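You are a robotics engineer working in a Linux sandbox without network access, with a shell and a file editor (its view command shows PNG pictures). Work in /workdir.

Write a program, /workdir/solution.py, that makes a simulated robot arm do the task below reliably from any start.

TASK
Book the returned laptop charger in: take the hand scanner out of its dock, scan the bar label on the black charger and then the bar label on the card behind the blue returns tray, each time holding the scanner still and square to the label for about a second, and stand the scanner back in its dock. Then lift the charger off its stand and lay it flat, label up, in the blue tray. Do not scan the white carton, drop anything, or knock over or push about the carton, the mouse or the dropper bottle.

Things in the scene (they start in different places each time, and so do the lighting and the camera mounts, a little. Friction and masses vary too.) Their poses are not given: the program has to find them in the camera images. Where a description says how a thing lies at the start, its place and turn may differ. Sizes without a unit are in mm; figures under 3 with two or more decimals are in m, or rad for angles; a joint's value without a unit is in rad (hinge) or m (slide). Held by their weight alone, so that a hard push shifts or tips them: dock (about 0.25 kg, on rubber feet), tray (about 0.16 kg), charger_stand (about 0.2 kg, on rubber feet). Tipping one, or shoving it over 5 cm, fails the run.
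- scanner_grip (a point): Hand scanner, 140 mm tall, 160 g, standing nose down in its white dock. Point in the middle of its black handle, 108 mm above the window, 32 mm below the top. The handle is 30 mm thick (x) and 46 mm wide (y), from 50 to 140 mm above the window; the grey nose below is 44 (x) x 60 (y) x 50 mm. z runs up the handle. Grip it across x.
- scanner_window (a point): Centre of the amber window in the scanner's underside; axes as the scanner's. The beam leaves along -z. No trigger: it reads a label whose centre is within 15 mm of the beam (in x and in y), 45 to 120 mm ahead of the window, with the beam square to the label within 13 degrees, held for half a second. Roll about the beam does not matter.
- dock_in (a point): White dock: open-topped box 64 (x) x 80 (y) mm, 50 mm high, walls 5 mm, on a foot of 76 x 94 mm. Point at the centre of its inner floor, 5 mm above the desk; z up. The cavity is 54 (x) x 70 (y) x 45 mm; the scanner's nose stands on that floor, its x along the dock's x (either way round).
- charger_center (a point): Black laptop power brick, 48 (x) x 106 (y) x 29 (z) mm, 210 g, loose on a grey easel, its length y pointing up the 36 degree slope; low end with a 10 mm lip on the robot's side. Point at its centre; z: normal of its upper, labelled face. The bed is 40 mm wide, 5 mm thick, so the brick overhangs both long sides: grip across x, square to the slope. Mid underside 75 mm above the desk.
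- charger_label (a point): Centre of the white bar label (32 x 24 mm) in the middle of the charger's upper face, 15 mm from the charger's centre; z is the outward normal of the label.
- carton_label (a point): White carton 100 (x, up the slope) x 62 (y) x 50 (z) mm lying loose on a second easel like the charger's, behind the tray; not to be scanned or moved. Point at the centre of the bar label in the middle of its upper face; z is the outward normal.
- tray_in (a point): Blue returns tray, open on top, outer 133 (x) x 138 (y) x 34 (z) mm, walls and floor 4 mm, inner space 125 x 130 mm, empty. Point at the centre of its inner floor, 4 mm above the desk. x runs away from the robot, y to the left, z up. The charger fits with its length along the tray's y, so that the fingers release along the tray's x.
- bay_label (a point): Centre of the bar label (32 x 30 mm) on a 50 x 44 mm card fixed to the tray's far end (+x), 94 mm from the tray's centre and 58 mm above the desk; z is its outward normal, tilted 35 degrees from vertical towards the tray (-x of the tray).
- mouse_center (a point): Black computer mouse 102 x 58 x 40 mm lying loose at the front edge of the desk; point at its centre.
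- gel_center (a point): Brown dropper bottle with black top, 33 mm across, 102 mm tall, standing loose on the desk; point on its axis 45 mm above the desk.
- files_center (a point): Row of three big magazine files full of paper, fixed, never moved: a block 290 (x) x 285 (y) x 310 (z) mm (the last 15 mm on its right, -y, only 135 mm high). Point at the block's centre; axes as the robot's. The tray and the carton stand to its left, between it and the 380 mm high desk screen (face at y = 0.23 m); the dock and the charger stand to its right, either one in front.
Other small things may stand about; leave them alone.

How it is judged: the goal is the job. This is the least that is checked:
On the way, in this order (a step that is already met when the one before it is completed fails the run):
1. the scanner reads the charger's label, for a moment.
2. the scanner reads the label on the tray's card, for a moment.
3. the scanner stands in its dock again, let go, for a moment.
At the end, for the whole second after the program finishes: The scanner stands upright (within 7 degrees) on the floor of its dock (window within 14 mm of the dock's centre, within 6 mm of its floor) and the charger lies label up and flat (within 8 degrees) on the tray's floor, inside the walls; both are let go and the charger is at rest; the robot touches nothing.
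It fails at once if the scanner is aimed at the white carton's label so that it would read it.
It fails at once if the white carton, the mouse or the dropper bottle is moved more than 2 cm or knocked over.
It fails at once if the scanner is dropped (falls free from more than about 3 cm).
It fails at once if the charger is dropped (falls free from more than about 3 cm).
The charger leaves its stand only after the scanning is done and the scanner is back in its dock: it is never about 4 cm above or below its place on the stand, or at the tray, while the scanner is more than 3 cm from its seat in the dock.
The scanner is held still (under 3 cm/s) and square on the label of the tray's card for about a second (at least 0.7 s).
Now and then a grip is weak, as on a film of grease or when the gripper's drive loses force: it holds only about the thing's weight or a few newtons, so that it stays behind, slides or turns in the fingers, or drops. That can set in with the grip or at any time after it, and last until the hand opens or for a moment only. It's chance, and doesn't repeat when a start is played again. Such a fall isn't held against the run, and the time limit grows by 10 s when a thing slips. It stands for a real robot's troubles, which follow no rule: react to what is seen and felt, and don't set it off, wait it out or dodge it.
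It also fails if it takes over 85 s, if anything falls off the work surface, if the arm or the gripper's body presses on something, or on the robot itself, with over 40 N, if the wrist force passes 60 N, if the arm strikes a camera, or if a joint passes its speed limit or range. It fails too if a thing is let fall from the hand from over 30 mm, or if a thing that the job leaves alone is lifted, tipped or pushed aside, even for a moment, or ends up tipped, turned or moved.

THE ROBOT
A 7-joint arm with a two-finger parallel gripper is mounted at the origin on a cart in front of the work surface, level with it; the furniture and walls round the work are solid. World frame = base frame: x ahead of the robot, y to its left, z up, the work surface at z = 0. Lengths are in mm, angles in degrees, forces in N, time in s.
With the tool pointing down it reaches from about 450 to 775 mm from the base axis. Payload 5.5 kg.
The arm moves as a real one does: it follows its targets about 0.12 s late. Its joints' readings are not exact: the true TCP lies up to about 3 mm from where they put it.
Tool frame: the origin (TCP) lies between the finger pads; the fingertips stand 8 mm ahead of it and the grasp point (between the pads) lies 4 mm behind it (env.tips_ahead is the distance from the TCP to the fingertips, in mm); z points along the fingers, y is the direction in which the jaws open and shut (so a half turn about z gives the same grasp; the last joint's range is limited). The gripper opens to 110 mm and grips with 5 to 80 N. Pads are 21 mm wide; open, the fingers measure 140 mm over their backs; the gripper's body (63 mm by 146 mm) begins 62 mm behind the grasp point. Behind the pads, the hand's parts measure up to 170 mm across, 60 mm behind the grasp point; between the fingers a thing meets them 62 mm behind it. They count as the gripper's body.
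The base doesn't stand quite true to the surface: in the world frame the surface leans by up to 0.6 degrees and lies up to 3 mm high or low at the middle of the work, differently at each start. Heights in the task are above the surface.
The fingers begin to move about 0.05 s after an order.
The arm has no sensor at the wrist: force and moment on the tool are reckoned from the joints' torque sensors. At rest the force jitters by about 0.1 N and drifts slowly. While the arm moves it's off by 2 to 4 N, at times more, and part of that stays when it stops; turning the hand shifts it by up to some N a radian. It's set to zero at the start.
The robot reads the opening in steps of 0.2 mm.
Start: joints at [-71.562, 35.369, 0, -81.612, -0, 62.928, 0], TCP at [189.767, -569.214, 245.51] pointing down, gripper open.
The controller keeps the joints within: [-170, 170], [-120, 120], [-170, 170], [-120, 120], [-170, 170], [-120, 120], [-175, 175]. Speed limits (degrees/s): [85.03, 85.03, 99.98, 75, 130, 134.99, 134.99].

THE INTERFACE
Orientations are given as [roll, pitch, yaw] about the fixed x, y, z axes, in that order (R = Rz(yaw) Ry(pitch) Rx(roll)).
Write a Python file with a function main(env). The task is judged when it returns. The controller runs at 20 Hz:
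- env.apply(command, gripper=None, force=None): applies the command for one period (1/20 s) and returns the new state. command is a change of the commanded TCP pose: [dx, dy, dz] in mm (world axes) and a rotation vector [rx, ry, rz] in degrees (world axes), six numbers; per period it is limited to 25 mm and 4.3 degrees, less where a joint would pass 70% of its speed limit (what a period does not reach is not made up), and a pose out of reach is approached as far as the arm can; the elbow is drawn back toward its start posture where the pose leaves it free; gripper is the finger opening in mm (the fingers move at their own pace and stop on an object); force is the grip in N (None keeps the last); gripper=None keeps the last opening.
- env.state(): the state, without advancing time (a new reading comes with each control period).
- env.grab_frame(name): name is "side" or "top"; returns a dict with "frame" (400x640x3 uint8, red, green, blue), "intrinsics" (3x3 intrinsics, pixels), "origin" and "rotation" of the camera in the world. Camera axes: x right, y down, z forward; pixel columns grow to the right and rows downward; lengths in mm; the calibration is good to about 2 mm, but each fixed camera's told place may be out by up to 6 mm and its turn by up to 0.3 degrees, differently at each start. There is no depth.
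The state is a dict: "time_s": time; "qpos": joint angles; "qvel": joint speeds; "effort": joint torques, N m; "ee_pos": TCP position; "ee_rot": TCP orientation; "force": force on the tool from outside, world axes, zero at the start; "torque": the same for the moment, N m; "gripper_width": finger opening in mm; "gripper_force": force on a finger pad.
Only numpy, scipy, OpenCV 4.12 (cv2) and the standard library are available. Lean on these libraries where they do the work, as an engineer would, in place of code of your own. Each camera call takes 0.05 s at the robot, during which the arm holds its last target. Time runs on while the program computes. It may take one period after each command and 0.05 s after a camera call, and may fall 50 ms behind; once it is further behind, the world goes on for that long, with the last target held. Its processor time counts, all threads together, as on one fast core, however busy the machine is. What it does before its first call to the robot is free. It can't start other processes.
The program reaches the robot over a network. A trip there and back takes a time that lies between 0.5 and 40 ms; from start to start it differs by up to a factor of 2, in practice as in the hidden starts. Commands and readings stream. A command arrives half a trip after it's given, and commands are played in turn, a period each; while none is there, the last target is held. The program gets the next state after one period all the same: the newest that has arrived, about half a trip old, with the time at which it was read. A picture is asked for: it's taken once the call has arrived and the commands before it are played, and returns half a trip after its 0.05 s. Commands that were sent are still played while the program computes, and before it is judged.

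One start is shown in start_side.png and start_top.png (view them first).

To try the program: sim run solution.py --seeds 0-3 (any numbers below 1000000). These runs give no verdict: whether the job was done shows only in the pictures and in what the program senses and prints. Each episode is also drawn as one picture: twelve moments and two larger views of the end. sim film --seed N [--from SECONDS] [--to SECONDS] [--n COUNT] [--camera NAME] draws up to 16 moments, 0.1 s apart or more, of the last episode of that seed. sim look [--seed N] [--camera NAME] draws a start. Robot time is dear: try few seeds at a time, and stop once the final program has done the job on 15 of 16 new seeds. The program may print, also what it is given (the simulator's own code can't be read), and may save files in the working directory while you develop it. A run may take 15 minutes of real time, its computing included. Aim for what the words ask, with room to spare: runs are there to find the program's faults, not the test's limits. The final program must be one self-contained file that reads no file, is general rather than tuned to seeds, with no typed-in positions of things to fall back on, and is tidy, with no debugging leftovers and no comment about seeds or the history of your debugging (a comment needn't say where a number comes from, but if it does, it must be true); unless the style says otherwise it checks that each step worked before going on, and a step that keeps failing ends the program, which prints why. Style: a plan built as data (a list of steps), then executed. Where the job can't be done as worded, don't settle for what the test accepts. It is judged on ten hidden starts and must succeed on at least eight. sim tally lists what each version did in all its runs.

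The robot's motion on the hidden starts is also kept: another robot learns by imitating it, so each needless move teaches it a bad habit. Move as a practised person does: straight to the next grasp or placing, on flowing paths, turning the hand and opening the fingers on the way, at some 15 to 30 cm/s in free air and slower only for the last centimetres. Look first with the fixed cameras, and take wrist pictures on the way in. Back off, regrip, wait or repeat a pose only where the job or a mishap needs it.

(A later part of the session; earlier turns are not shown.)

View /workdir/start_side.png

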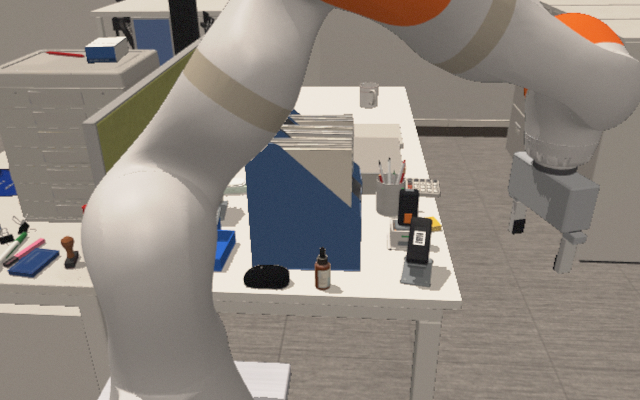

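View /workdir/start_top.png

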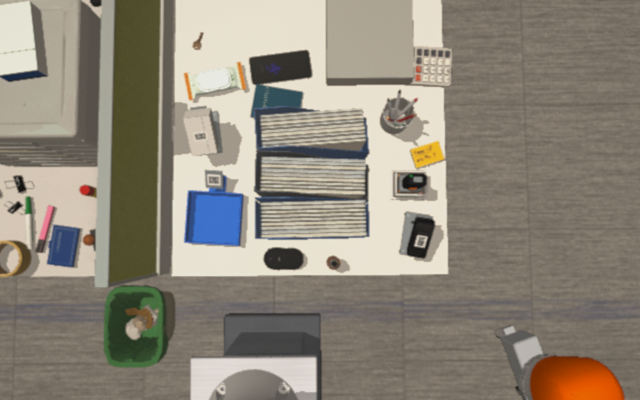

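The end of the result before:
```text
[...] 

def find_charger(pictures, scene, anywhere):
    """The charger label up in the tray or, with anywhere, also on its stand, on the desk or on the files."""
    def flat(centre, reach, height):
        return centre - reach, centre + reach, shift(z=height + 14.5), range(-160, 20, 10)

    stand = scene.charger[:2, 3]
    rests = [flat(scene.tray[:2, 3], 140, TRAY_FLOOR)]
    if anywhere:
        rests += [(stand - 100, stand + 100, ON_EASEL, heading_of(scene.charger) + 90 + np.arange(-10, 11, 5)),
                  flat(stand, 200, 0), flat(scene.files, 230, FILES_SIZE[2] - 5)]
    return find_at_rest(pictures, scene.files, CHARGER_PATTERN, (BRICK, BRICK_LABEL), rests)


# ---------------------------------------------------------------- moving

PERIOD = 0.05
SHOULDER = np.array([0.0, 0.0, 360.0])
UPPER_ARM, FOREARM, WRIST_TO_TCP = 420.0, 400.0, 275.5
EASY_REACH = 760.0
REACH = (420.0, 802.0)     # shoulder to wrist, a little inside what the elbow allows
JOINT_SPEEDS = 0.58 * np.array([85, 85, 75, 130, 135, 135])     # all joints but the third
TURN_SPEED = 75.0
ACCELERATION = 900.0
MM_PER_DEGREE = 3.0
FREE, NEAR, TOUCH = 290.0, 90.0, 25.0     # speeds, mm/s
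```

```bash
cd /workdir; sed -n '520,1100p' solution.py; awk 'length>120' solution.py; python3 -m pyflakes solution.py
```

```text
FREE, NEAR, TOUCH = 290.0, 90.0, 25.0     # speeds, mm/s

# A pose on the hand's path, the length over which its corner is rounded, and the speed on the way to it.
Via = namedtuple("Via", "pose blend speed", defaults=(0.0, FREE))


def wrist_reach(hand):
    return np.linalg.norm(hand[..., :3, 3] - WRIST_TO_TCP * hand[..., :3, 2] - SHOULDER, axis=-1)


def joint_angles(hands):
    """Angles of all joints but the third along a path, for the arm with its elbow up."""
    wrist = hands[:, :3, 3] - WRIST_TO_TCP * hands[:, :3, 2] - SHOULDER
    span = np.linalg.norm(wrist, axis=1)
    elbow = np.arccos(np.clip((span ** 2 - UPPER_ARM ** 2 - FOREARM ** 2) / (2 * UPPER_ARM * FOREARM), -1, 1))
    base = np.arctan2(wrist[:, 1], wrist[:, 0])
    shoulder = np.arccos(wrist[:, 2] / span) - np.arctan2(FOREARM * np.sin(elbow), UPPER_ARM + FOREARM * np.cos(elbow))
    forearm = Rotation.from_euler("ZY", np.column_stack([base, shoulder + elbow]))
    rest = (forearm.inv() * Rotation.from_matrix(hands[:, :3, :3])).as_euler("ZYZ")
    return np.degrees(np.unwrap(np.column_stack([base, shoulder, -elbow, rest]), axis=0))


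def mix(a, b, share):
    """Poses a share of the way from a to b; each argument may be one value or an array of them."""
    share = np.atleast_1d(share)[:, None]
    a, b = (np.broadcast_to(pose, (len(share), 4, 4)) for pose in (a, b))
    start = Rotation.from_matrix(a[:, :3, :3])
    twist = (Rotation.from_matrix(b[:, :3, :3]) * start.inv()).as_rotvec()
    poses = a + share[..., None] * (b - a)
    poses[:, :3, :3] = (Rotation.from_rotvec(share * twist) * start).as_matrix()
    return poses


def separation(a, b):
    return np.hypot(np.linalg.norm(b[:3, 3] - a[:3, 3]), MM_PER_DEGREE * np.linalg.norm(rotation_between(a, b)))


def rounded_path(start, vias):
    """Closely spaced poses from start through the vias, and the speed allowed at each."""
    corners = [start] + [via.pose for via in vias]
    poses, speeds = [start[None]], [[vias[0].speed]]

    def shares(length):
        return np.linspace(0, 1, int(length / 2) + 2)[1:]

    for i, via in enumerate(vias, 1):
        entry = leave = via.pose
        if via.blend and i < len(vias):
            before, after = poses[-1][-1], corners[i + 1]
            room = 0.98 if i + 1 == len(vias) or not vias[i].blend else 0.55
            entry = mix(via.pose, before, min(via.blend / max(separation(via.pose, before), 1e-3), 0.98))[0]
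            leave = mix(via.pose, after, min(via.blend / max(separation(via.pose, after), 1e-3), room))[0]
        poses.append(mix(poses[-1][-1], entry, shares(separation(poses[-1][-1], entry))))
        speeds.append(np.full(len(poses[-1]), via.speed))
        if leave is not entry:
            share = shares(separation(entry, leave))
            poses.append(mix(mix(entry, via.pose, share), mix(via.pose, leave, share), share))
            speeds.append(np.full(len(share), max(via.speed, vias[i].speed)))
    return np.concatenate(poses), np.concatenate(speeds)


def trajectory(start, vias):
    """One hand pose per control period, within the limits of speed and acceleration."""
    poses, allowed = rounded_path(start, vias)
    rotations = Rotation.from_matrix(poses[:, :3, :3])
    steps = np.diff(poses[:, :3, 3], axis=0)
    angles = np.degrees((rotations[1:] * rotations[:-1].inv()).magnitude())
    lengths = np.linalg.norm(steps, axis=1)
    spans = np.hypot(lengths, MM_PER_DEGREE * angles) + 1e-6
    least = np.max([lengths / allowed[1:], angles / TURN_SPEED, spans / (2 * FREE),
                    (np.abs(np.diff(joint_angles(poses), axis=0)) / JOINT_SPEEDS).max(1)], axis=0)
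    bend = np.linalg.norm(np.diff(steps / spans[:, None], axis=0), axis=1) / (spans[1:] + spans[:-1]) * 2
    cap = spans / least
    speed = np.concatenate([[0], np.min([cap[1:], cap[:-1], np.sqrt(1.5 * ACCELERATION / (bend + 1e-9))], axis=0), [0]])
    for i, span in enumerate(spans):
        speed[i + 1] = min(speed[i + 1], np.sqrt(speed[i] ** 2 + 2 * ACCELERATION * span))
    for i, span in reversed(list(enumerate(spans))):
        speed[i] = min(speed[i], np.sqrt(speed[i + 1] ** 2 + 2 * ACCELERATION * span))
    times = np.concatenate([[0], np.cumsum(2 * spans / np.maximum(speed[1:] + speed[:-1], TOUCH / 5))])
    place = np.interp(np.linspace(0, times[-1], int(times[-1] / PERIOD) + 2)[1:], times, np.arange(len(poses)))
    index = np.minimum(place.astype(int), len(poses) - 2)
    return mix(poses[index], poses[index + 1], place - index)


# ---------------------------------------------------------------- poses and routes

STANDOFF = 72.0
CLEARANCE = 45.0       # of a carried thing over the files
DOWNWARDS = turn(x=180)
UP = np.array([0.0, 0.0, 1.0])
MIN_GAP = 8.0
WRIST_CAP, WRIST_FORK = 85.0, 105.0     # how far the wrist sticks out to its left and to its right
# The gripper's body, the flange and the wrist in the hand's frame, as points and the radius round them.
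HAND_SHAPE = [(lattice(63, 146, 80, shift(z=-106)), 0.0), ([0, 0, -200], 55.0), ([0, 0, -WRIST_TO_TCP], WRIST_CAP)]


def gap(blocks, points):
    """Least distance from the points to any of the blocks (centre pose, size)."""
    return min(np.linalg.norm(np.maximum(np.abs(moved(inv(pose), points)) - np.divide(size, 2), 0), axis=-1).min()
               for pose, size in blocks)


def hand_gap(blocks, hand):
    return min(gap(blocks, moved(hand, points)) - radius for points, radius in HAND_SHAPE)


def room(blocks, *hands):
    """Least gap between the blocks and the hand at these poses; minus infinity if one is out of reach."""
    if not all(REACH[0] <= wrist_reach(hand) <= REACH[1] for hand in hands):
        return -np.inf
    return min(hand_gap(blocks, hand) for hand in hands)


def first_with_room(options, purpose):
    """Of the options (choice, room), best liked first, the first with room to spare or else the roomiest."""
    roomiest, most = None, 1.0
    for choice, spare in options:
        if spare > MIN_GAP:
            return choice
        if spare > most:
            roomiest, most = choice, spare
    if roomiest is None:
        raise Failure(f"there is no room or no reach to {purpose}")
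    return roomiest


def files_blocks(scene):
    return [(shift(*scene.files) @ centre, size) for centre, size in FILES_BLOCKS]


def scanner_grip(scene, scanner):
    """The hand's pose for gripping the scanner, and the grasp that results.

    The hand leans as far as the reach allows: in line with the scanner and square to the card,
    it would bring the wrist too near the shoulder.
    """
    def option(lean):
        grasp = shift(z=SCANNER_GRIP) @ turn(x=lean) @ turn(z=90) @ DOWNWARDS @ shift(z=4)
        hand = scanner @ grasp
        return (hand, grasp), room(files_blocks(scene), hand, raised(hand, 70))

    return first_with_room(map(option, range(26, -1, -2)), "grip the scanner")


def charger_grip(scene, charger):
    """The hand's pose for gripping the charger, and the grasp that results.

    The hand leans along the charger by the few degrees that will keep the wrist clear of the files and
    the screen at the tray. It grips the middle if there is room. If not, it grips further up the slope
    or rolls about the charger's length; a charger gripped so askew rocks flat as it is set down.
    """
    blocks = files_blocks(scene) + [(scene.scanner @ shift(z=SCANNER_TOP / 2), (30, 46, SCANNER_TOP))]
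    lane = (scene.files[1] + FILES_SIZE[1] / 2 + WRIST_FORK + SCREEN_Y - WRIST_CAP) / 2

    def option(along, roll):
        off_lane = lane - scene.tray[1, 3] - along
        lean = np.degrees(np.arcsin((off_lane - np.clip(off_lane, -8, 4)) / WRIST_TO_TCP))
        grasp = shift(y=along, z=1) @ turn(x=-lean) @ turn(z=270) @ DOWNWARDS
        hand = charger @ turn(y=roll) @ grasp
        return (hand, grasp), room(blocks, hand, drawn_back(hand, 50))

    ways = sorted(product(range(0, 29, 7), range(-18, 19, 3)), key=lambda way: way[0] + 4 * abs(way[1]))
    return first_with_room((option(*way) for way in ways), "grip the charger")


def drawn_back(hand, distance):
    """The hand moved as nearly straight up as it can be along the plane of its pads."""
    direction = UP - hand[2, 1] * hand[:3, 1]
    return shift(*(distance * direction / np.linalg.norm(direction))) @ hand


def aiming_pose(scene, label, heading, grasp):
    """Scanner pose with its beam on a label, rolled to a heading, and as square as the arm can hold it."""
    blocks, axis = files_blocks(scene), np.cross(UP, label[:3, 2])

    def option(slant):
        tilt = (np.degrees(np.arccos(label[2, 2])) - slant) * axis / np.linalg.norm(axis)
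        aim = shift(*label[:3, 3]) @ turn(*tilt) @ turn(z=heading) @ shift(z=STANDOFF)
        return aim, min(room(blocks, aim @ grasp), gap(blocks, moved(aim, SCANNER_BODY)))

    return first_with_room(map(option, range(10)), "hold the scanner square to the label")


def over_files(files, start, end, grasp, load):
    """Vias that carry a load (points of it) over the files, if they lie between two hand poses."""
    vias = []
    same_side = (start[1, 3] - files[1]) * (end[1, 3] - files[1]) > 0
    if same_side and not above_files(files, start) and not above_files(files, end):
        return vias
    for near, share in ((start, 0.25), (end, 0.75)):
        held = moved(near @ inv(grasp), load)
        if held[:, 2].min() > FILES_SIZE[2] + CLEARANCE:
            continue
        hand = mix(start, end, share)[0]
        offset = near[1, 3] - files[1]
        beside = held[:, 0].max() > files[0] - FILES_SIZE[0] / 2 - 30 and not above_files(files, near)
        aside = np.clip(abs(offset), FILES_SIZE[1] / 2 + 115 if beside else 0, FILES_SIZE[1] / 2 + 125)
        hand[1, 3] = files[1] + np.sign(offset) * aside
        corners = moved(hand @ inv(grasp), load)
        hand[0, 3] += max(0.0, files[0] - FILES_SIZE[0] / 2 + 55 - corners[:, 0].mean())
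        hand[2, 3] += FILES_SIZE[2] + CLEARANCE - corners[:, 2].min()
        while wrist_reach(hand) > EASY_REACH:
            hand[0, 3] -= 5
        vias.append(Via(hand, 140.0))
    return vias


def round_files(scene, start, end):
    """A via that bows a move on the files' right side outwards, if the turning hand would pass close to them."""
    if max(start[1, 3], end[1, 3]) > scene.files[1] - FILES_SIZE[1] / 2:
        return []
    gaps = [(hand_gap(files_blocks(scene), hand), hand) for hand in mix(start, end, np.linspace(0.2, 0.8, 5))]
    least, hand = min(gaps, key=lambda entry: entry[0])
    return [Via(shift(y=least - 40) @ hand, 80.0)] if least < 20 else []


def past_charger(seat, aim, grasp):
    """Via between the dock and the charger's label, higher when the charger's high end lies between them."""
    between = mix(seat, aim, 0.45)[0]
    between[2, 3] = aim[2, 3] + 55 * (seat[0, 3] > aim[0, 3])
    return Via(between @ grasp, 80.0)


def lookout(hand):
    """The hand upright and drawn back to the desk's front edge, where it hides nothing from the cameras."""
    y = hand[1, 3]
    jaws = np.degrees(np.arctan2(hand[1, 1], hand[0, 1]))
    return standing(np.sqrt(max(365 ** 2 - y ** 2, 250 ** 2)), y, jaws + 90, max(hand[2, 3], 320)) @ DOWNWARDS


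def still_reads(slip):
    """Whether a scanner aimed at a label is still well on it after this slip."""
    _, sideways, ahead = moved(inv(slip), [0, 0, -STANDOFF])
    return abs(sideways) < 8 and 55 < -ahead < 105 and slip[2, 2] > np.cos(np.radians(6))


def centred(slip):
    """Whether a scanner lined up over its dock would still go in cleanly after this slip."""
    return abs(slip[1, 3]) < 3.5 and slip[2, 2] > np.cos(np.radians(3))


def in_tray(charger, tray):
    corners = moved(inv(tray) @ charger, CHARGER_BODY)
    return np.all(np.abs(corners[:, :2]) < [66, 68]) and charger[2, 2] > np.cos(np.radians(6))


# ---------------------------------------------------------------- the arm

CARRY_GRIP = 55.0
FULL_GRIP = 80.0
SET_DOWN_GRIP = 13.0     # light enough for a thing to slide in the fingers before it is pressed hard
TOUCH_FORCE = 6.0
CRASH_FORCE = 30.0


class Arm:
    """Streams paths to the controller and watches the grip and the wrist force meanwhile."""

    def __init__(self, env):
        self.env = env
        self.state = env.state()
        self.target = self.pose
        self.opening = None
        self.grip = self.grip_sent = self.firm_grip = CARRY_GRIP
        self.least_width = None     # while holding a thing: the opening below which it is gone
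        self.lifting_from = None    # the pose of a new grip, until the hand has moved clear of it
        self.forces = deque([self.state["force"]], maxlen=10)

    @property
    def pose(self):
        return pose_from(self.state["ee_pos"], self.state["ee_rot"])

    @property
    def width(self):
        return self.state["gripper_width"]

    def tick(self, target=None):
        """One control period; returns the force that has newly come on the hand."""
        target = self.target if target is None else target
        command = [*(target[:3, 3] - self.target[:3, 3]), *rotation_between(self.target, target)]
        self.grip_sent = max(self.grip, 0.75 * self.grip_sent)     # eased off, never dropped at once
        self.state = self.env.apply(command, self.opening, self.grip_sent)
        self.target = target
        push = self.state["force"] - np.median(self.forces, axis=0)
        self.forces.append(self.state["force"])
        return push

    def halt(self):
        """Stop where the hand is, rather than where it was headed."""
        self.lifting_from = None
        self.tick(mix(self.target, self.pose, 0.7)[0])
        for _ in range(5):
            self.tick()
        self.target = self.pose

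    def watch_grip(self):
        """React to a held thing that is gone, or to a grip that slackens."""
        if self.least_width is None:
            return
        if self.width < self.least_width:
            self.halt()
            raise Lost("it has left the fingers")
        if self.lifting_from is not None and separation(self.pose, self.lifting_from) > 25:
            self.lifting_from = None
        if self.state["gripper_force"] < 0.86 * min(self.grip_sent, CARRY_GRIP):
            if self.lifting_from is not None:
                self.halt()
                raise Loose("the force on the pads has dropped")
            self.firm_grip = FULL_GRIP

    def wait(self, seconds):
        for _ in range(round(seconds / PERIOD)):
            self.tick()
            self.watch_grip()

    def follow(self, vias, feel_for=0.0):
        """Move through the vias.

        Over the last feel_for mm of descent the grip is light and the move ends where something is
        felt below; returns whether it was.
        """
        path = list(trajectory(self.target, vias))
        heights = np.array([pose[2, 3] for pose in path]) - path[-1][2, 3]
        feeling = np.maximum.accumulate(heights[::-1])[::-1] < feel_for
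        if feel_for:
            path, feeling = path + [path[-1]] * 2, [*feeling, True, True]
        for target, light in zip(path, feeling):
            self.grip = SET_DOWN_GRIP if light else self.firm_grip
            push = self.tick(target)
            if light and push[2] > TOUCH_FORCE:
                self.tick(self.pose)
                return True
            if np.linalg.norm(push) > CRASH_FORCE:
                self.halt()
                raise Failure("the hand has run into something")
            self.watch_grip()
        return False

    def settle(self, tolerance=1.5):
        """Wait for the arm to catch up with its target, and make up what the controller cut short."""
        for slack in (0.0, 1.5, 4.0):
            for _ in range(8):
                if separation(self.pose, self.target) < tolerance + slack:
                    return
                self.wait(PERIOD)
            goal, self.target = self.target, self.pose
            self.follow([Via(goal, 0.0, NEAR)])
        raise Failure("the arm cannot reach its target")

    def close(self):
        """Shut the fingers until they stop."""
        self.opening, self.grip = 0.0, self.firm_grip
        for period in range(14):
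            before = self.width
            self.tick()
            if period > 2 and abs(self.width - before) < 0.5:
                return

    def take_hold(self, thickness):
        self.firm_grip = CARRY_GRIP
        self.close()
        if not thickness - 4 < self.width < thickness + 8:
            raise Lost(f"the fingers closed to {self.width:.0f} mm instead of {thickness:.0f}")
        self.least_width, self.lifting_from = thickness - 6, self.target

    def open_to(self, opening):
        self.opening, self.least_width, self.lifting_from = opening, None, None
        for _ in range(20):
            self.tick()
            if self.width > opening - 12:
                return
        raise Failure("the fingers do not open")


# ---------------------------------------------------------------- the steps

ATTEMPTS = 3
SCAN_TIME = 1.1
LOOK_TIME = 0.2
ABOVE_DOCK = 88.0
FINGERTIPS = box(21, 100, 0, shift(z=8))
Thing = namedtuple("Thing", "body thickness opening approach grip")
THINGS = {"scanner": Thing(SCANNER_BODY, 30.0, 66.0, 75.0, scanner_grip),
          "charger": Thing(CHARGER_BODY, 48.0, 78.0, 100.0, charger_grip)}


class Job:
    """What is known of the scene and of the job's progress, and the actions that the plan is made of."""

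    def __init__(self, env):
        self.env = env
        self.arm = Arm(env)
        self.scene = None
        self.places = {}          # where the scanner and the charger were last seen or put
        self.seat = None          # the scanner's pose in its dock
        self.unscanned = ["charger", "card"]
        self.delivered = False
        self.thing = None         # the one last reached for
        self.taken_at = None      # the hand's pose when it took hold of that one
        self.grasp = np.eye(4)    # the hand in the held thing's frame
        self.load = FINGERTIPS
        self.way_out = []         # vias that the next move starts with

    @property
    def clear_pose(self):
        """Where the hand is free to move on from."""
        return self.way_out[-1].pose if self.way_out else self.arm.target

    def look(self):
        return [Picture(self.env.grab_frame(name), self.scene.errors[name] if self.scene else np.zeros(6))
                for name in ("top", "side")]

    def travel(self, way_in, feel_for=0.0):
        """One flowing move: out of the last place, over the files if they are in the way, and in."""
        crossing = over_files(self.scene.files, self.clear_pose, way_in[0].pose, self.grasp, self.load)
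        vias, self.way_out = self.way_out + crossing + way_in, []
        return self.arm.follow(vias, feel_for)

    def let_go(self, opening):
        self.arm.open_to(opening)
        self.grasp, self.load = np.eye(4), FINGERTIPS
        self.way_out = [Via(drawn_back(self.arm.target, 75), 35.0, 2 * NEAR)]

    def slip(self):
        """Look at the held scanner; if it has moved in the fingers, note the new grasp and return the slip."""
        slip = measure_slip(self.look(), self.arm.target, self.grasp)
        if slip is None:
            raise Slipped("the scanner is not seen where the fingers should hold it")
        if centred(slip) and abs(slip[2, 3]) < 6:
            return None
        self.grasp = inv(slip) @ self.grasp
        return slip

    def survey(self):
        self.scene = survey(*self.look(), self.arm.pose, self.arm.width)
        self.places = {"scanner": self.scene.scanner, "charger": self.scene.charger}
        self.seat = self.scene.scanner

    def take(self, name):
        thing, place = THINGS[name], self.places[name]
        hand, grasp = thing.grip(self.scene, place)
        askew = separation(hand, place @ grasp) > 1
        self.thing, self.arm.opening = name, thing.opening
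        self.arm.firm_grip = SET_DOWN_GRIP if askew else CARRY_GRIP
        if np.linalg.norm((hand - self.arm.target)[:2, 3]) < 20:
            self.way_out = []
            self.travel([Via(hand, 0.0, 2 * NEAR)])
        else:
            above = drawn_back(hand, thing.approach)
            self.travel(round_files(self.scene, self.clear_pose, above) + [Via(above, 45.0), Via(hand, 0.0, 2 * NEAR)])
        self.arm.settle(3.0)
        if askew:     # take it off its support before squeezing, or it would be pressed down into it
            self.arm.close()
            hand = drawn_back(hand, 8)
            self.arm.follow([Via(hand, 0.0, NEAR)])
            self.arm.settle(3.0)
        self.arm.take_hold(thing.thickness)
        self.grasp, self.load, self.taken_at = grasp, thing.body, hand
        self.way_out = [Via(drawn_back(hand, 80), 30.0, 2 * NEAR)]

    def put_back(self):
        self.way_out = []
        self.travel([Via(self.taken_at, 0.0, 0.6 * NEAR)], feel_for=100)
        self.let_go(THINGS[self.thing].opening)

    def scan_charger(self):
        aim = aiming_pose(self.scene, self.places["charger"] @ CHARGER_LABEL, heading_of(self.seat), self.grasp)
        self.travel([past_charger(self.seat, aim, self.grasp), Via(aim @ self.grasp)])
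        self.arm.settle()
        self.arm.wait(SCAN_TIME - LOOK_TIME)
        slip = self.slip()
        if slip is not None and not still_reads(slip):
            self.way_out = [Via(raised(self.arm.target, 80), 50.0)]
            raise Slipped("the scanner has slipped off its aim")
        self.unscanned.remove("charger")

    def scan_card(self):
        """The arm hides the scanner here, so this scan only counts once the grip has been checked on return."""
        aim = aiming_pose(self.scene, self.scene.tray @ CARD_LABEL, heading_of(self.scene.tray) + 90, self.grasp)
        self.travel([Via(aim @ self.grasp)])
        self.arm.settle()
        self.arm.wait(SCAN_TIME)

    def hover(self):
        """Line the scanner up over its dock; returns how far it had slipped in the fingers."""
        before = self.grasp
        for _ in range(ATTEMPTS):
            above = raised(self.seat, ABOVE_DOCK) @ self.grasp
            from_afar = np.linalg.norm((above - self.arm.target)[:2, 3]) > 100
            self.travel([Via(raised(above, 60), 60.0), Via(above)] if from_afar else [Via(above)])
            self.arm.settle(2.5)
            slip = self.slip()
            if slip is None or centred(slip):
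                break
        return before @ inv(self.grasp)

    def return_from_card(self):
        if not still_reads(self.hover()):
            raise Slipped("the scanner has slipped, so it may have missed the card")
        self.unscanned.remove("card")

    def dock(self):
        for next_try in (4, -8, 4, None):
            hand = self.seat @ self.grasp
            touched = self.travel([Via(raised(hand, 52), 0.0, 2 * NEAR), Via(raised(hand, 40), 0.0, 0.6 * NEAR),
                                   Via(raised(hand, 5), 0.0, NEAR), Via(raised(hand, -7), 0.0, TOUCH)], feel_for=88)
            if self.arm.target[2, 3] - hand[2, 3] < 28:
                self.let_go(THINGS["scanner"].opening)
                self.places["scanner"] = self.seat
                if not touched:
                    raise Lost("the dock's floor was not felt")
                return
            if next_try is None:
                raise Failure("the scanner keeps catching on the dock's rim")
            # An end of the rim swings the nose towards itself; a long side does not, so both ways are tried.
            swing = self.hover()[1, 3]
            self.seat = self.seat @ (shift(y=-5 * np.sign(swing)) if abs(swing) > 4 else shift(x=next_try))
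            self.arm.follow([Via(raised(self.seat, ABOVE_DOCK) @ self.grasp)])

    def lay_in_tray(self):
        hand = self.scene.tray @ shift(z=TRAY_FLOOR + 14.5) @ self.grasp
        self.travel([Via(raised(hand, 130), 60.0), Via(raised(hand, 36), 0.0, 2 * NEAR),
                     Via(raised(hand, 7), 0.0, NEAR), Via(raised(hand, -8), 0.0, TOUCH)], feel_for=48)
        self.let_go(72.0)

    def withdraw(self):
        self.travel([Via(lookout(self.arm.target))])
        self.arm.settle(10.0)

    def check_result(self):
        pictures = self.look()
        place = find_charger(pictures, self.scene, anywhere=False)
        if place is None or not in_tray(place, self.scene.tray):
            raise Lost("the charger is not lying flat in the tray")
        if find_scanner(pictures, self.scene) is None:
            raise Failure("the scanner is not seen in its dock")

    def find(self):
        """Open the hand and see where the thing is, drawing back for a clear view if need be."""
        def seen():
            pictures = self.look()
            if self.thing == "scanner":
                return find_scanner(pictures, self.scene)
            return find_charger(pictures, self.scene, anywhere=True)

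        self.let_go(THINGS[self.thing].opening)
        self.arm.wait(0.15)
        place = seen()
        if place is None:
            self.withdraw()
            place = seen()
        if place is None:
            raise Failure(f"the {self.thing} has not come to rest where it can be picked up")
        self.places[self.thing] = place
        if self.thing == "charger" and in_tray(place, self.scene.tray):
            self.delivered = True


# ---------------------------------------------------------------- the plan

Step = namedtuple("Step", "name action arguments", defaults=((),))

SURVEY = Step("survey the desk", Job.survey)
TAKE_SCANNER = Step("take the scanner", Job.take, ("scanner",))
SCANS = {"charger": [Step("scan the charger", Job.scan_charger)],
         "card": [Step("scan the tray's card", Job.scan_card), Step("carry the scanner back", Job.return_from_card)]}
LINE_UP = Step("line the scanner up over its dock", Job.hover)
DOCK = Step("dock the scanner", Job.dock)
DELIVERY = [Step("take the charger", Job.take, ("charger",)),
            Step("lay the charger in the tray", Job.lay_in_tray),
            Step("withdraw", Job.withdraw),
            Step("confirm the result", Job.check_result)]
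PUT_BACK = Step("put it back for a new grip", Job.put_back)
FIND = Step("find what was lost", Job.find)


def plan(job):
    """The steps that remain to be done, starting with an empty hand."""
    steps = []
    if job.unscanned:
        steps += [TAKE_SCANNER, *(step for label in job.unscanned for step in SCANS[label]), DOCK]
```

```bash
cd /workdir; sed -n '1100,1200p' solution.py; grep -c FAIL c?.txt; sim run solution.py --seeds 205; sim run solution.py --seeds 106
```

```text
        steps += [TAKE_SCANNER, *(step for label in job.unscanned for step in SCANS[label]), DOCK]
    return steps + DELIVERY * (not job.delivered)


def remedy(step, mishap):
    """The steps that empty the hand and establish where the thing is after a mishap."""
    if isinstance(mishap, Lost):
        return [FIND]
    if isinstance(mishap, Loose):
        return [PUT_BACK]
    return [DOCK] if step.action is Job.return_from_card else [LINE_UP, DOCK]


def execute(job, steps):
    """Run the steps in turn; returns the step and the mishap that stopped them, if any."""
    for step in steps:
        try:
            step.action(job, *step.arguments)
        except Mishap as mishap:
            print(f"Could not {step.name}: {mishap}.")
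            return step, mishap
        except Failure as failure:
            raise Failure(f"could not {step.name}: {failure}") from None
    return None


def main(env):
    job, failures = Job(env), Counter()
    try:
        trouble = execute(job, [SURVEY] + plan(job))
        while trouble:
            step, mishap = trouble
            failures[step.name] += 1
            if failures[step.name] == ATTEMPTS:
                raise Failure(f"could not {step.name} in {ATTEMPTS} attempts")
            trouble = execute(job, remedy(step, mishap)) or execute(job, plan(job))
    except Failure as failure:
        print(f"Giving up: {failure}.")
    else:
        print("The charger is booked in.")
c1.txt:0
c2.txt:0
c3.txt:0
c4.txt:0
seed 205: ran (27.52 s, 0.12 s of it while the program computed)
  peaks (forces smoothed over 0.04 s; joint_speed as a share of its limit): {'wrist_N': 23.31, 'joint_speed': 0.57}
  printed:
    The charger is booked in.
seed 205 drawn, picture: /workdir/pics/film_61_205.png
1 run
seed 106: ran (25.95 s, 0.12 s of it while the program computed)
  peaks (forces smoothed over 0.04 s; joint_speed as a share of its limit): {'wrist_N': 23.98, 'joint_speed': 0.55}
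  printed:
    The charger is booked in.
seed 106 drawn, picture: /workdir/pics/film_62_106.png
1 run
```

View /workdir/pics/film_61_205.png

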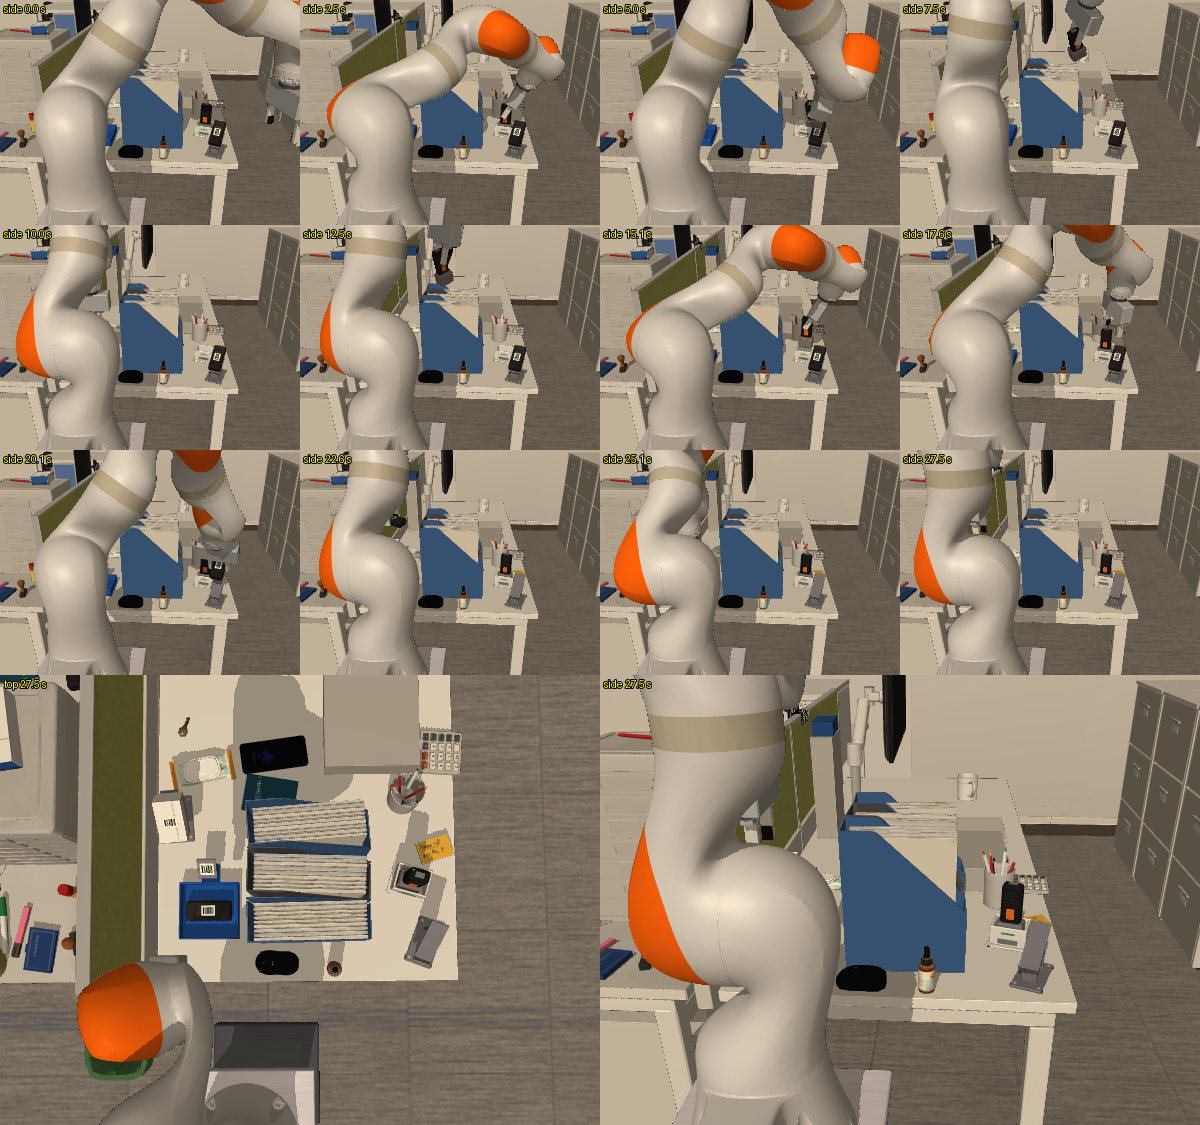

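```bash
cd /workdir; md5sum solution.py; sim run solution.py --seeds 300-307
```

```text
4edce3b8c12c63c7022c95d2d94bca9a  solution.py
seed 300: ran (25.67 s, 0.11 s of it while the program computed)
  peaks (forces smoothed over 0.04 s; joint_speed as a share of its limit): {'wrist_N': 22.76, 'joint_speed': 0.53}
  printed:
    The charger is booked in.
seed 301: ran (28.45 s, 0.12 s of it while the program computed)
  peaks (forces smoothed over 0.04 s; joint_speed as a share of its limit): {'wrist_N': 22.43, 'joint_speed': 0.58}
  printed:
    Could not dock the scanner: the dock's floor was not felt.
    The charger is booked in.
seed 302: ran (27.6 s, 0.13 s of it while the program computed)
  peaks (forces smoothed over 0.04 s; joint_speed as a share of its limit): {'wrist_N': 24.66, 'joint_speed': 0.57}
  printed:
    The charger is booked in.
seed 303: ran (30.8 s, 0.12 s of it while the program computed)
  peaks (forces smoothed over 0.04 s; joint_speed as a share of its limit): {'wrist_N': 25.81, 'joint_speed': 0.58}
  printed:
    Could not scan the charger: the force on the pads has dropped.
    Could not dock the scanner: the dock's floor was not felt.
    Could not lay the charger in the tray: the force on the pads has dropped.
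    The charger is booked in.
seed 304: ran (27.41 s, 0.14 s of it while the program computed)
  peaks (forces smoothed over 0.04 s; joint_speed as a share of its limit): {'wrist_N': 21.48, 'joint_speed': 0.57}
  printed:
    The charger is booked in.
seed 305: ran (27.92 s, 0.11 s of it while the program computed)
  peaks (forces smoothed over 0.04 s; joint_speed as a share of its limit): {'wrist_N': 23.39, 'joint_speed': 0.58}
  printed:
    The charger is booked in.
seed 306: ran (28.08 s, 0.12 s of it while the program computed)
  peaks (forces smoothed over 0.04 s; joint_speed as a share of its limit): {'wrist_N': 23.35, 'joint_speed': 0.58}
  printed:
    The charger is booked in.
seed 307: ran (41.57 s, 0.14 s of it while the program computed)
  peaks (forces smoothed over 0.04 s; joint_speed as a share of its limit): {'wrist_N': 24.78, 'joint_speed': 0.58}
  printed:
    Could not carry the scanner back: the scanner has slipped, so it may have missed the card.
    Could not scan the tray's card: the force on the pads has dropped.
    The charger is booked in.
seed 300 drawn, picture: /workdir/pics/film_70_300.png
seed 301 drawn, picture: /workdir/pics/film_70_301.png
seed 302 drawn, picture: /workdir/pics/film_70_302.png
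seed 303 drawn, picture: /workdir/pics/film_70_303.png
seed 304 drawn, picture: /workdir/pics/film_70_304.png
seed 305 drawn, picture: /workdir/pics/film_70_305.png
seed 306 drawn, picture: /workdir/pics/film_70_306.png
seed 307 drawn, picture: /workdir/pics/film_70_307.png
8 run
```

```bash
cd /workdir; sim run solution.py --seeds 308-315; sim tally | tail -30
```

```text
seed 308: ran (40.33 s, 0.12 s of it while the program computed)
  peaks (forces smoothed over 0.04 s; joint_speed as a share of its limit): {'wrist_N': 25.18, 'joint_speed': 0.58}
  printed:
    Could not carry the scanner back: the scanner has slipped, so it may have missed the card.
    The charger is booked in.
seed 309: ran (27.82 s, 0.12 s of it while the program computed)
  peaks (forces smoothed over 0.04 s; joint_speed as a share of its limit): {'wrist_N': 24.06, 'joint_speed': 0.57}
  printed:
    The charger is booked in.
seed 310: ran (28.73 s, 0.12 s of it while the program computed)
  peaks (forces smoothed over 0.04 s; joint_speed as a share of its limit): {'wrist_N': 27.89, 'joint_speed': 0.57}
  printed:
    The charger is booked in.
seed 311: ran (28.33 s, 0.11 s of it while the program computed)
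  peaks (forces smoothed over 0.04 s; joint_speed as a share of its limit): {'wrist_N': 25.04, 'joint_speed': 0.58}
  printed:
    Could not dock the scanner: the dock's floor was not felt.
    The charger is booked in.
seed 312: ran (35.85 s, 0.12 s of it while the program computed)
  peaks (forces smoothed over 0.04 s; joint_speed as a share of its limit): {'wrist_N': 26.66, 'joint_speed': 0.57}
  printed:
    Could not scan the charger: the scanner has slipped off its aim.
    The charger is booked in.
seed 313: ran (28.26 s, 0.11 s of it while the program computed)
  peaks (forces smoothed over 0.04 s; joint_speed as a share of its limit): {'wrist_N': 24.18, 'joint_speed': 0.58}
  printed:
    The charger is booked in.
seed 314: ran (28.07 s, 0.15 s of it while the program computed)
  peaks (forces smoothed over 0.04 s; joint_speed as a share of its limit): {'wrist_N': 22.26, 'joint_speed': 0.58}
  printed:
    The charger is booked in.
seed 315: ran (28.32 s, 0.11 s of it while the program computed)
  peaks (forces smoothed over 0.04 s; joint_speed as a share of its limit): {'wrist_N': 26.7, 'joint_speed': 0.5}
  printed:
    Could not scan the charger: the force on the pads has dropped.
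    Could not scan the charger: the force on the pads has dropped.
    The charger is booked in.
seed 308 drawn, picture: /workdir/pics/film_78_308.png
seed 309 drawn, picture: /workdir/pics/film_78_309.png
seed 310 drawn, picture: /workdir/pics/film_78_310.png
seed 311 drawn, picture: /workdir/pics/film_78_311.png
seed 312 drawn, picture: /workdir/pics/film_78_312.png
seed 313 drawn, picture: /workdir/pics/film_78_313.png
seed 314 drawn, picture: /workdir/pics/film_78_314.png
seed 315 drawn, picture: /workdir/pics/film_78_315.png
8 run
versions 1-8: 28 runs
version 9, f3.py: 1 runs, on seeds 9; peak wrist force 29 N, highest fall 0 mm, largest shift of a thing to be left alone 0 mm
version 10, f1.py: 1 runs, on seeds 12; peak wrist force 23 N, highest fall 35 mm, largest shift of a thing to be left alone 0 mm
version 11, f1.py: 1 runs, on seeds 13; peak wrist force 23 N, highest fall 179 mm, largest shift of a thing to be left alone 0 mm
version 12, solution.py: 6 runs, on seeds 100-105; peak wrist force 27 N, highest fall 0 mm, largest shift of a thing to be left alone 0 mm
version 13, dev.py: 2 runs, on seeds 101,104; peak wrist force 26 N, highest fall 0 mm, largest shift of a thing to be left alone 0 mm
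version 14, solution.py: 8 runs, on seeds 106-113; peak wrist force 68 N, highest fall 0 mm, largest shift of a thing to be left alone 0 mm
version 15, cap2.py: 2 runs, on seeds 106,205; peak wrist force 0 N, highest fall 0 mm, largest shift of a thing to be left alone 0 mm
version 16, probe.py: 1 runs, on seeds 106; peak wrist force 10 N, highest fall 0 mm, largest shift of a thing to be left alone 0 mm
version 17, dev.py: 1 runs, on seeds 106; peak wrist force 7 N, highest fall 0 mm, largest shift of a thing to be left alone 0 mm
version 18, f1.py: 1 runs, on seeds 3; peak wrist force 9 N, highest fall 1 mm, largest shift of a thing to be left alone 0 mm
version 19, solution.py: 8 runs, on seeds 200-207; peak wrist force 26 N, highest fall 0 mm, largest shift of a thing to be left alone 0 mm
version 20, solution.py as it stands: 18 runs, on seeds 106,205,300-315; peak wrist force 28 N, highest fall 0 mm, largest shift of a thing to be left alone 0 mm
```

```bash
cd /workdir; python3 - <<'E'
import cv2,numpy as np,glob
T=[]
for s in range(300,316):
    im=cv2.imread(sorted(glob.glob(f'pics/film_*_{s}.png'))[-1])
    t=im[760:1000,140:480].copy(); t=cv2.resize(t,None,fx=1.25,fy=1.25)
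    cv2.putText(t,str(s),(4,18),0,0.6,(0,255,255),2);T.append(t)
cv2.imwrite('t.png',np.vstack([np.hstack(T[i:i+4]) for i in range(0,16,4)]))
E
grep -n -i 'seed\|debug\|DEV\b\|open(' solution.py; md5sum solution.py; wc -l solution.py
```

View /workdir/t.png

```text
4edce3b8c12c63c7022c95d2d94bca9a  solution.py
1139 solution.py
```

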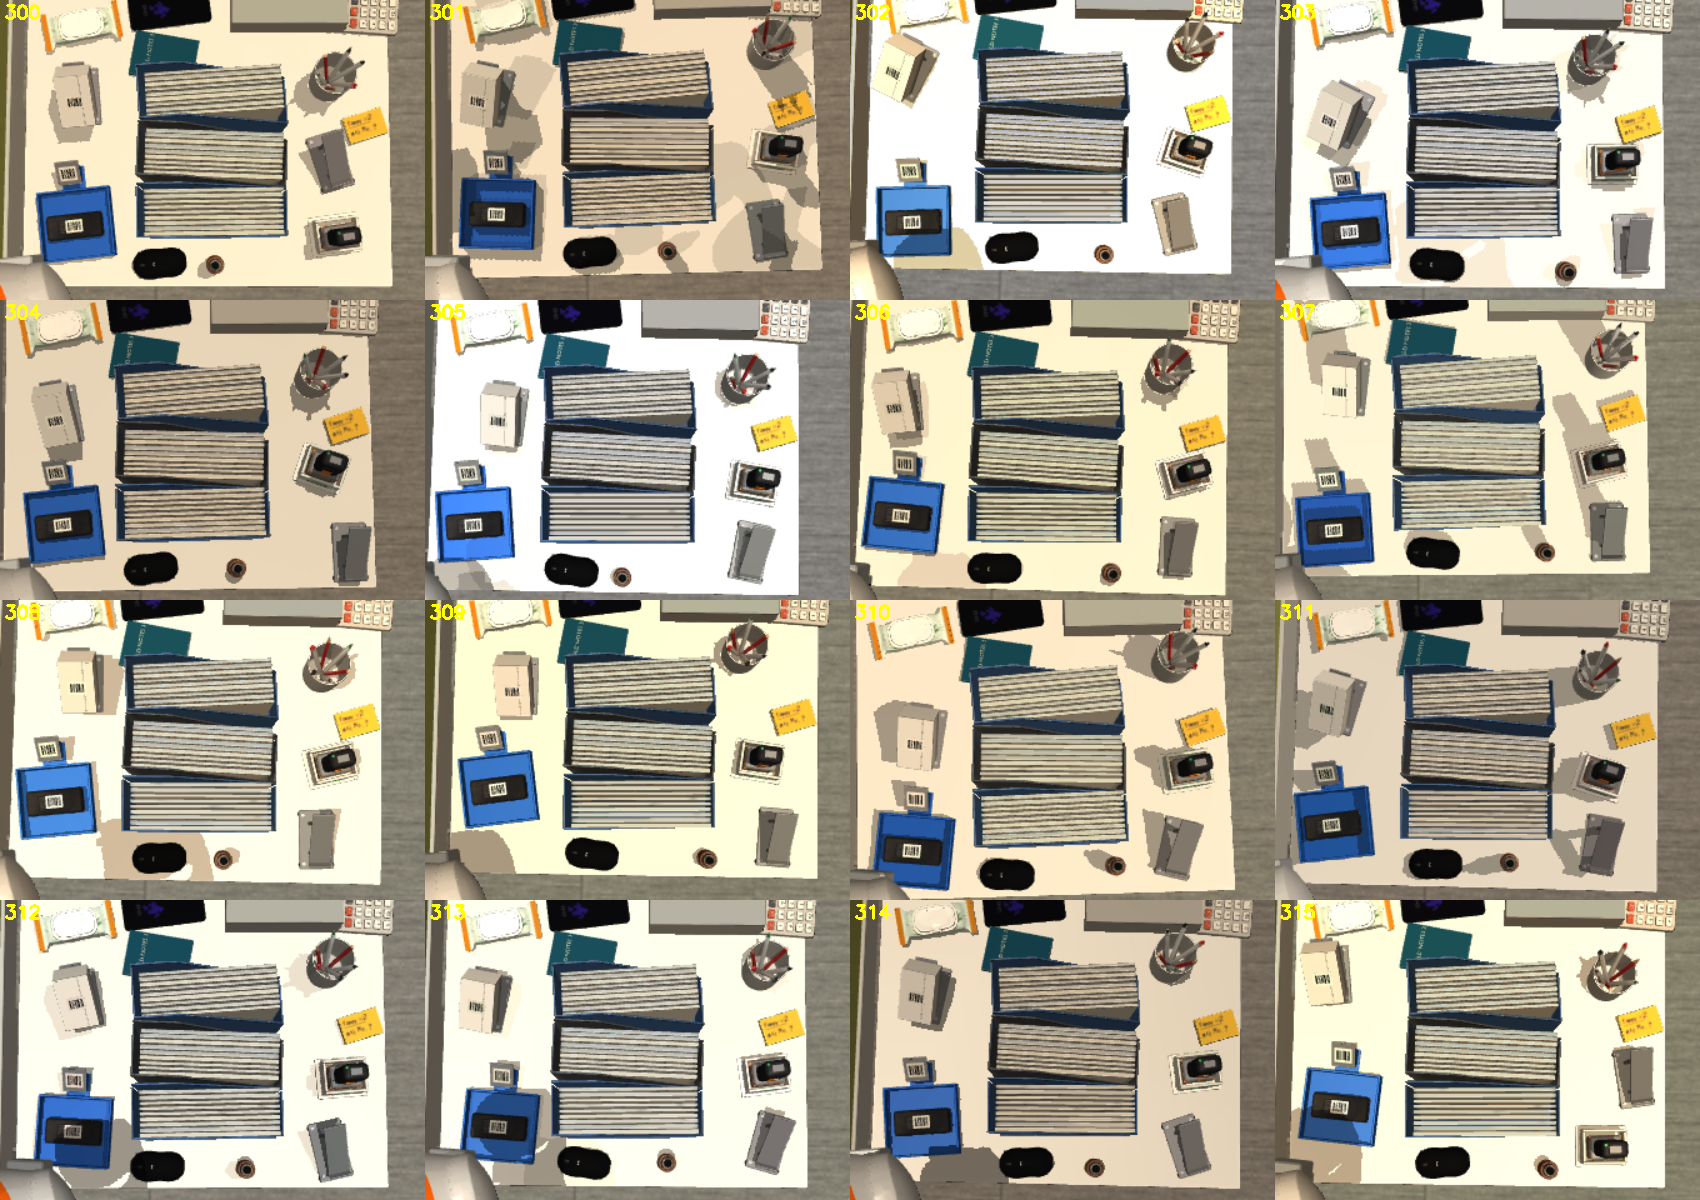

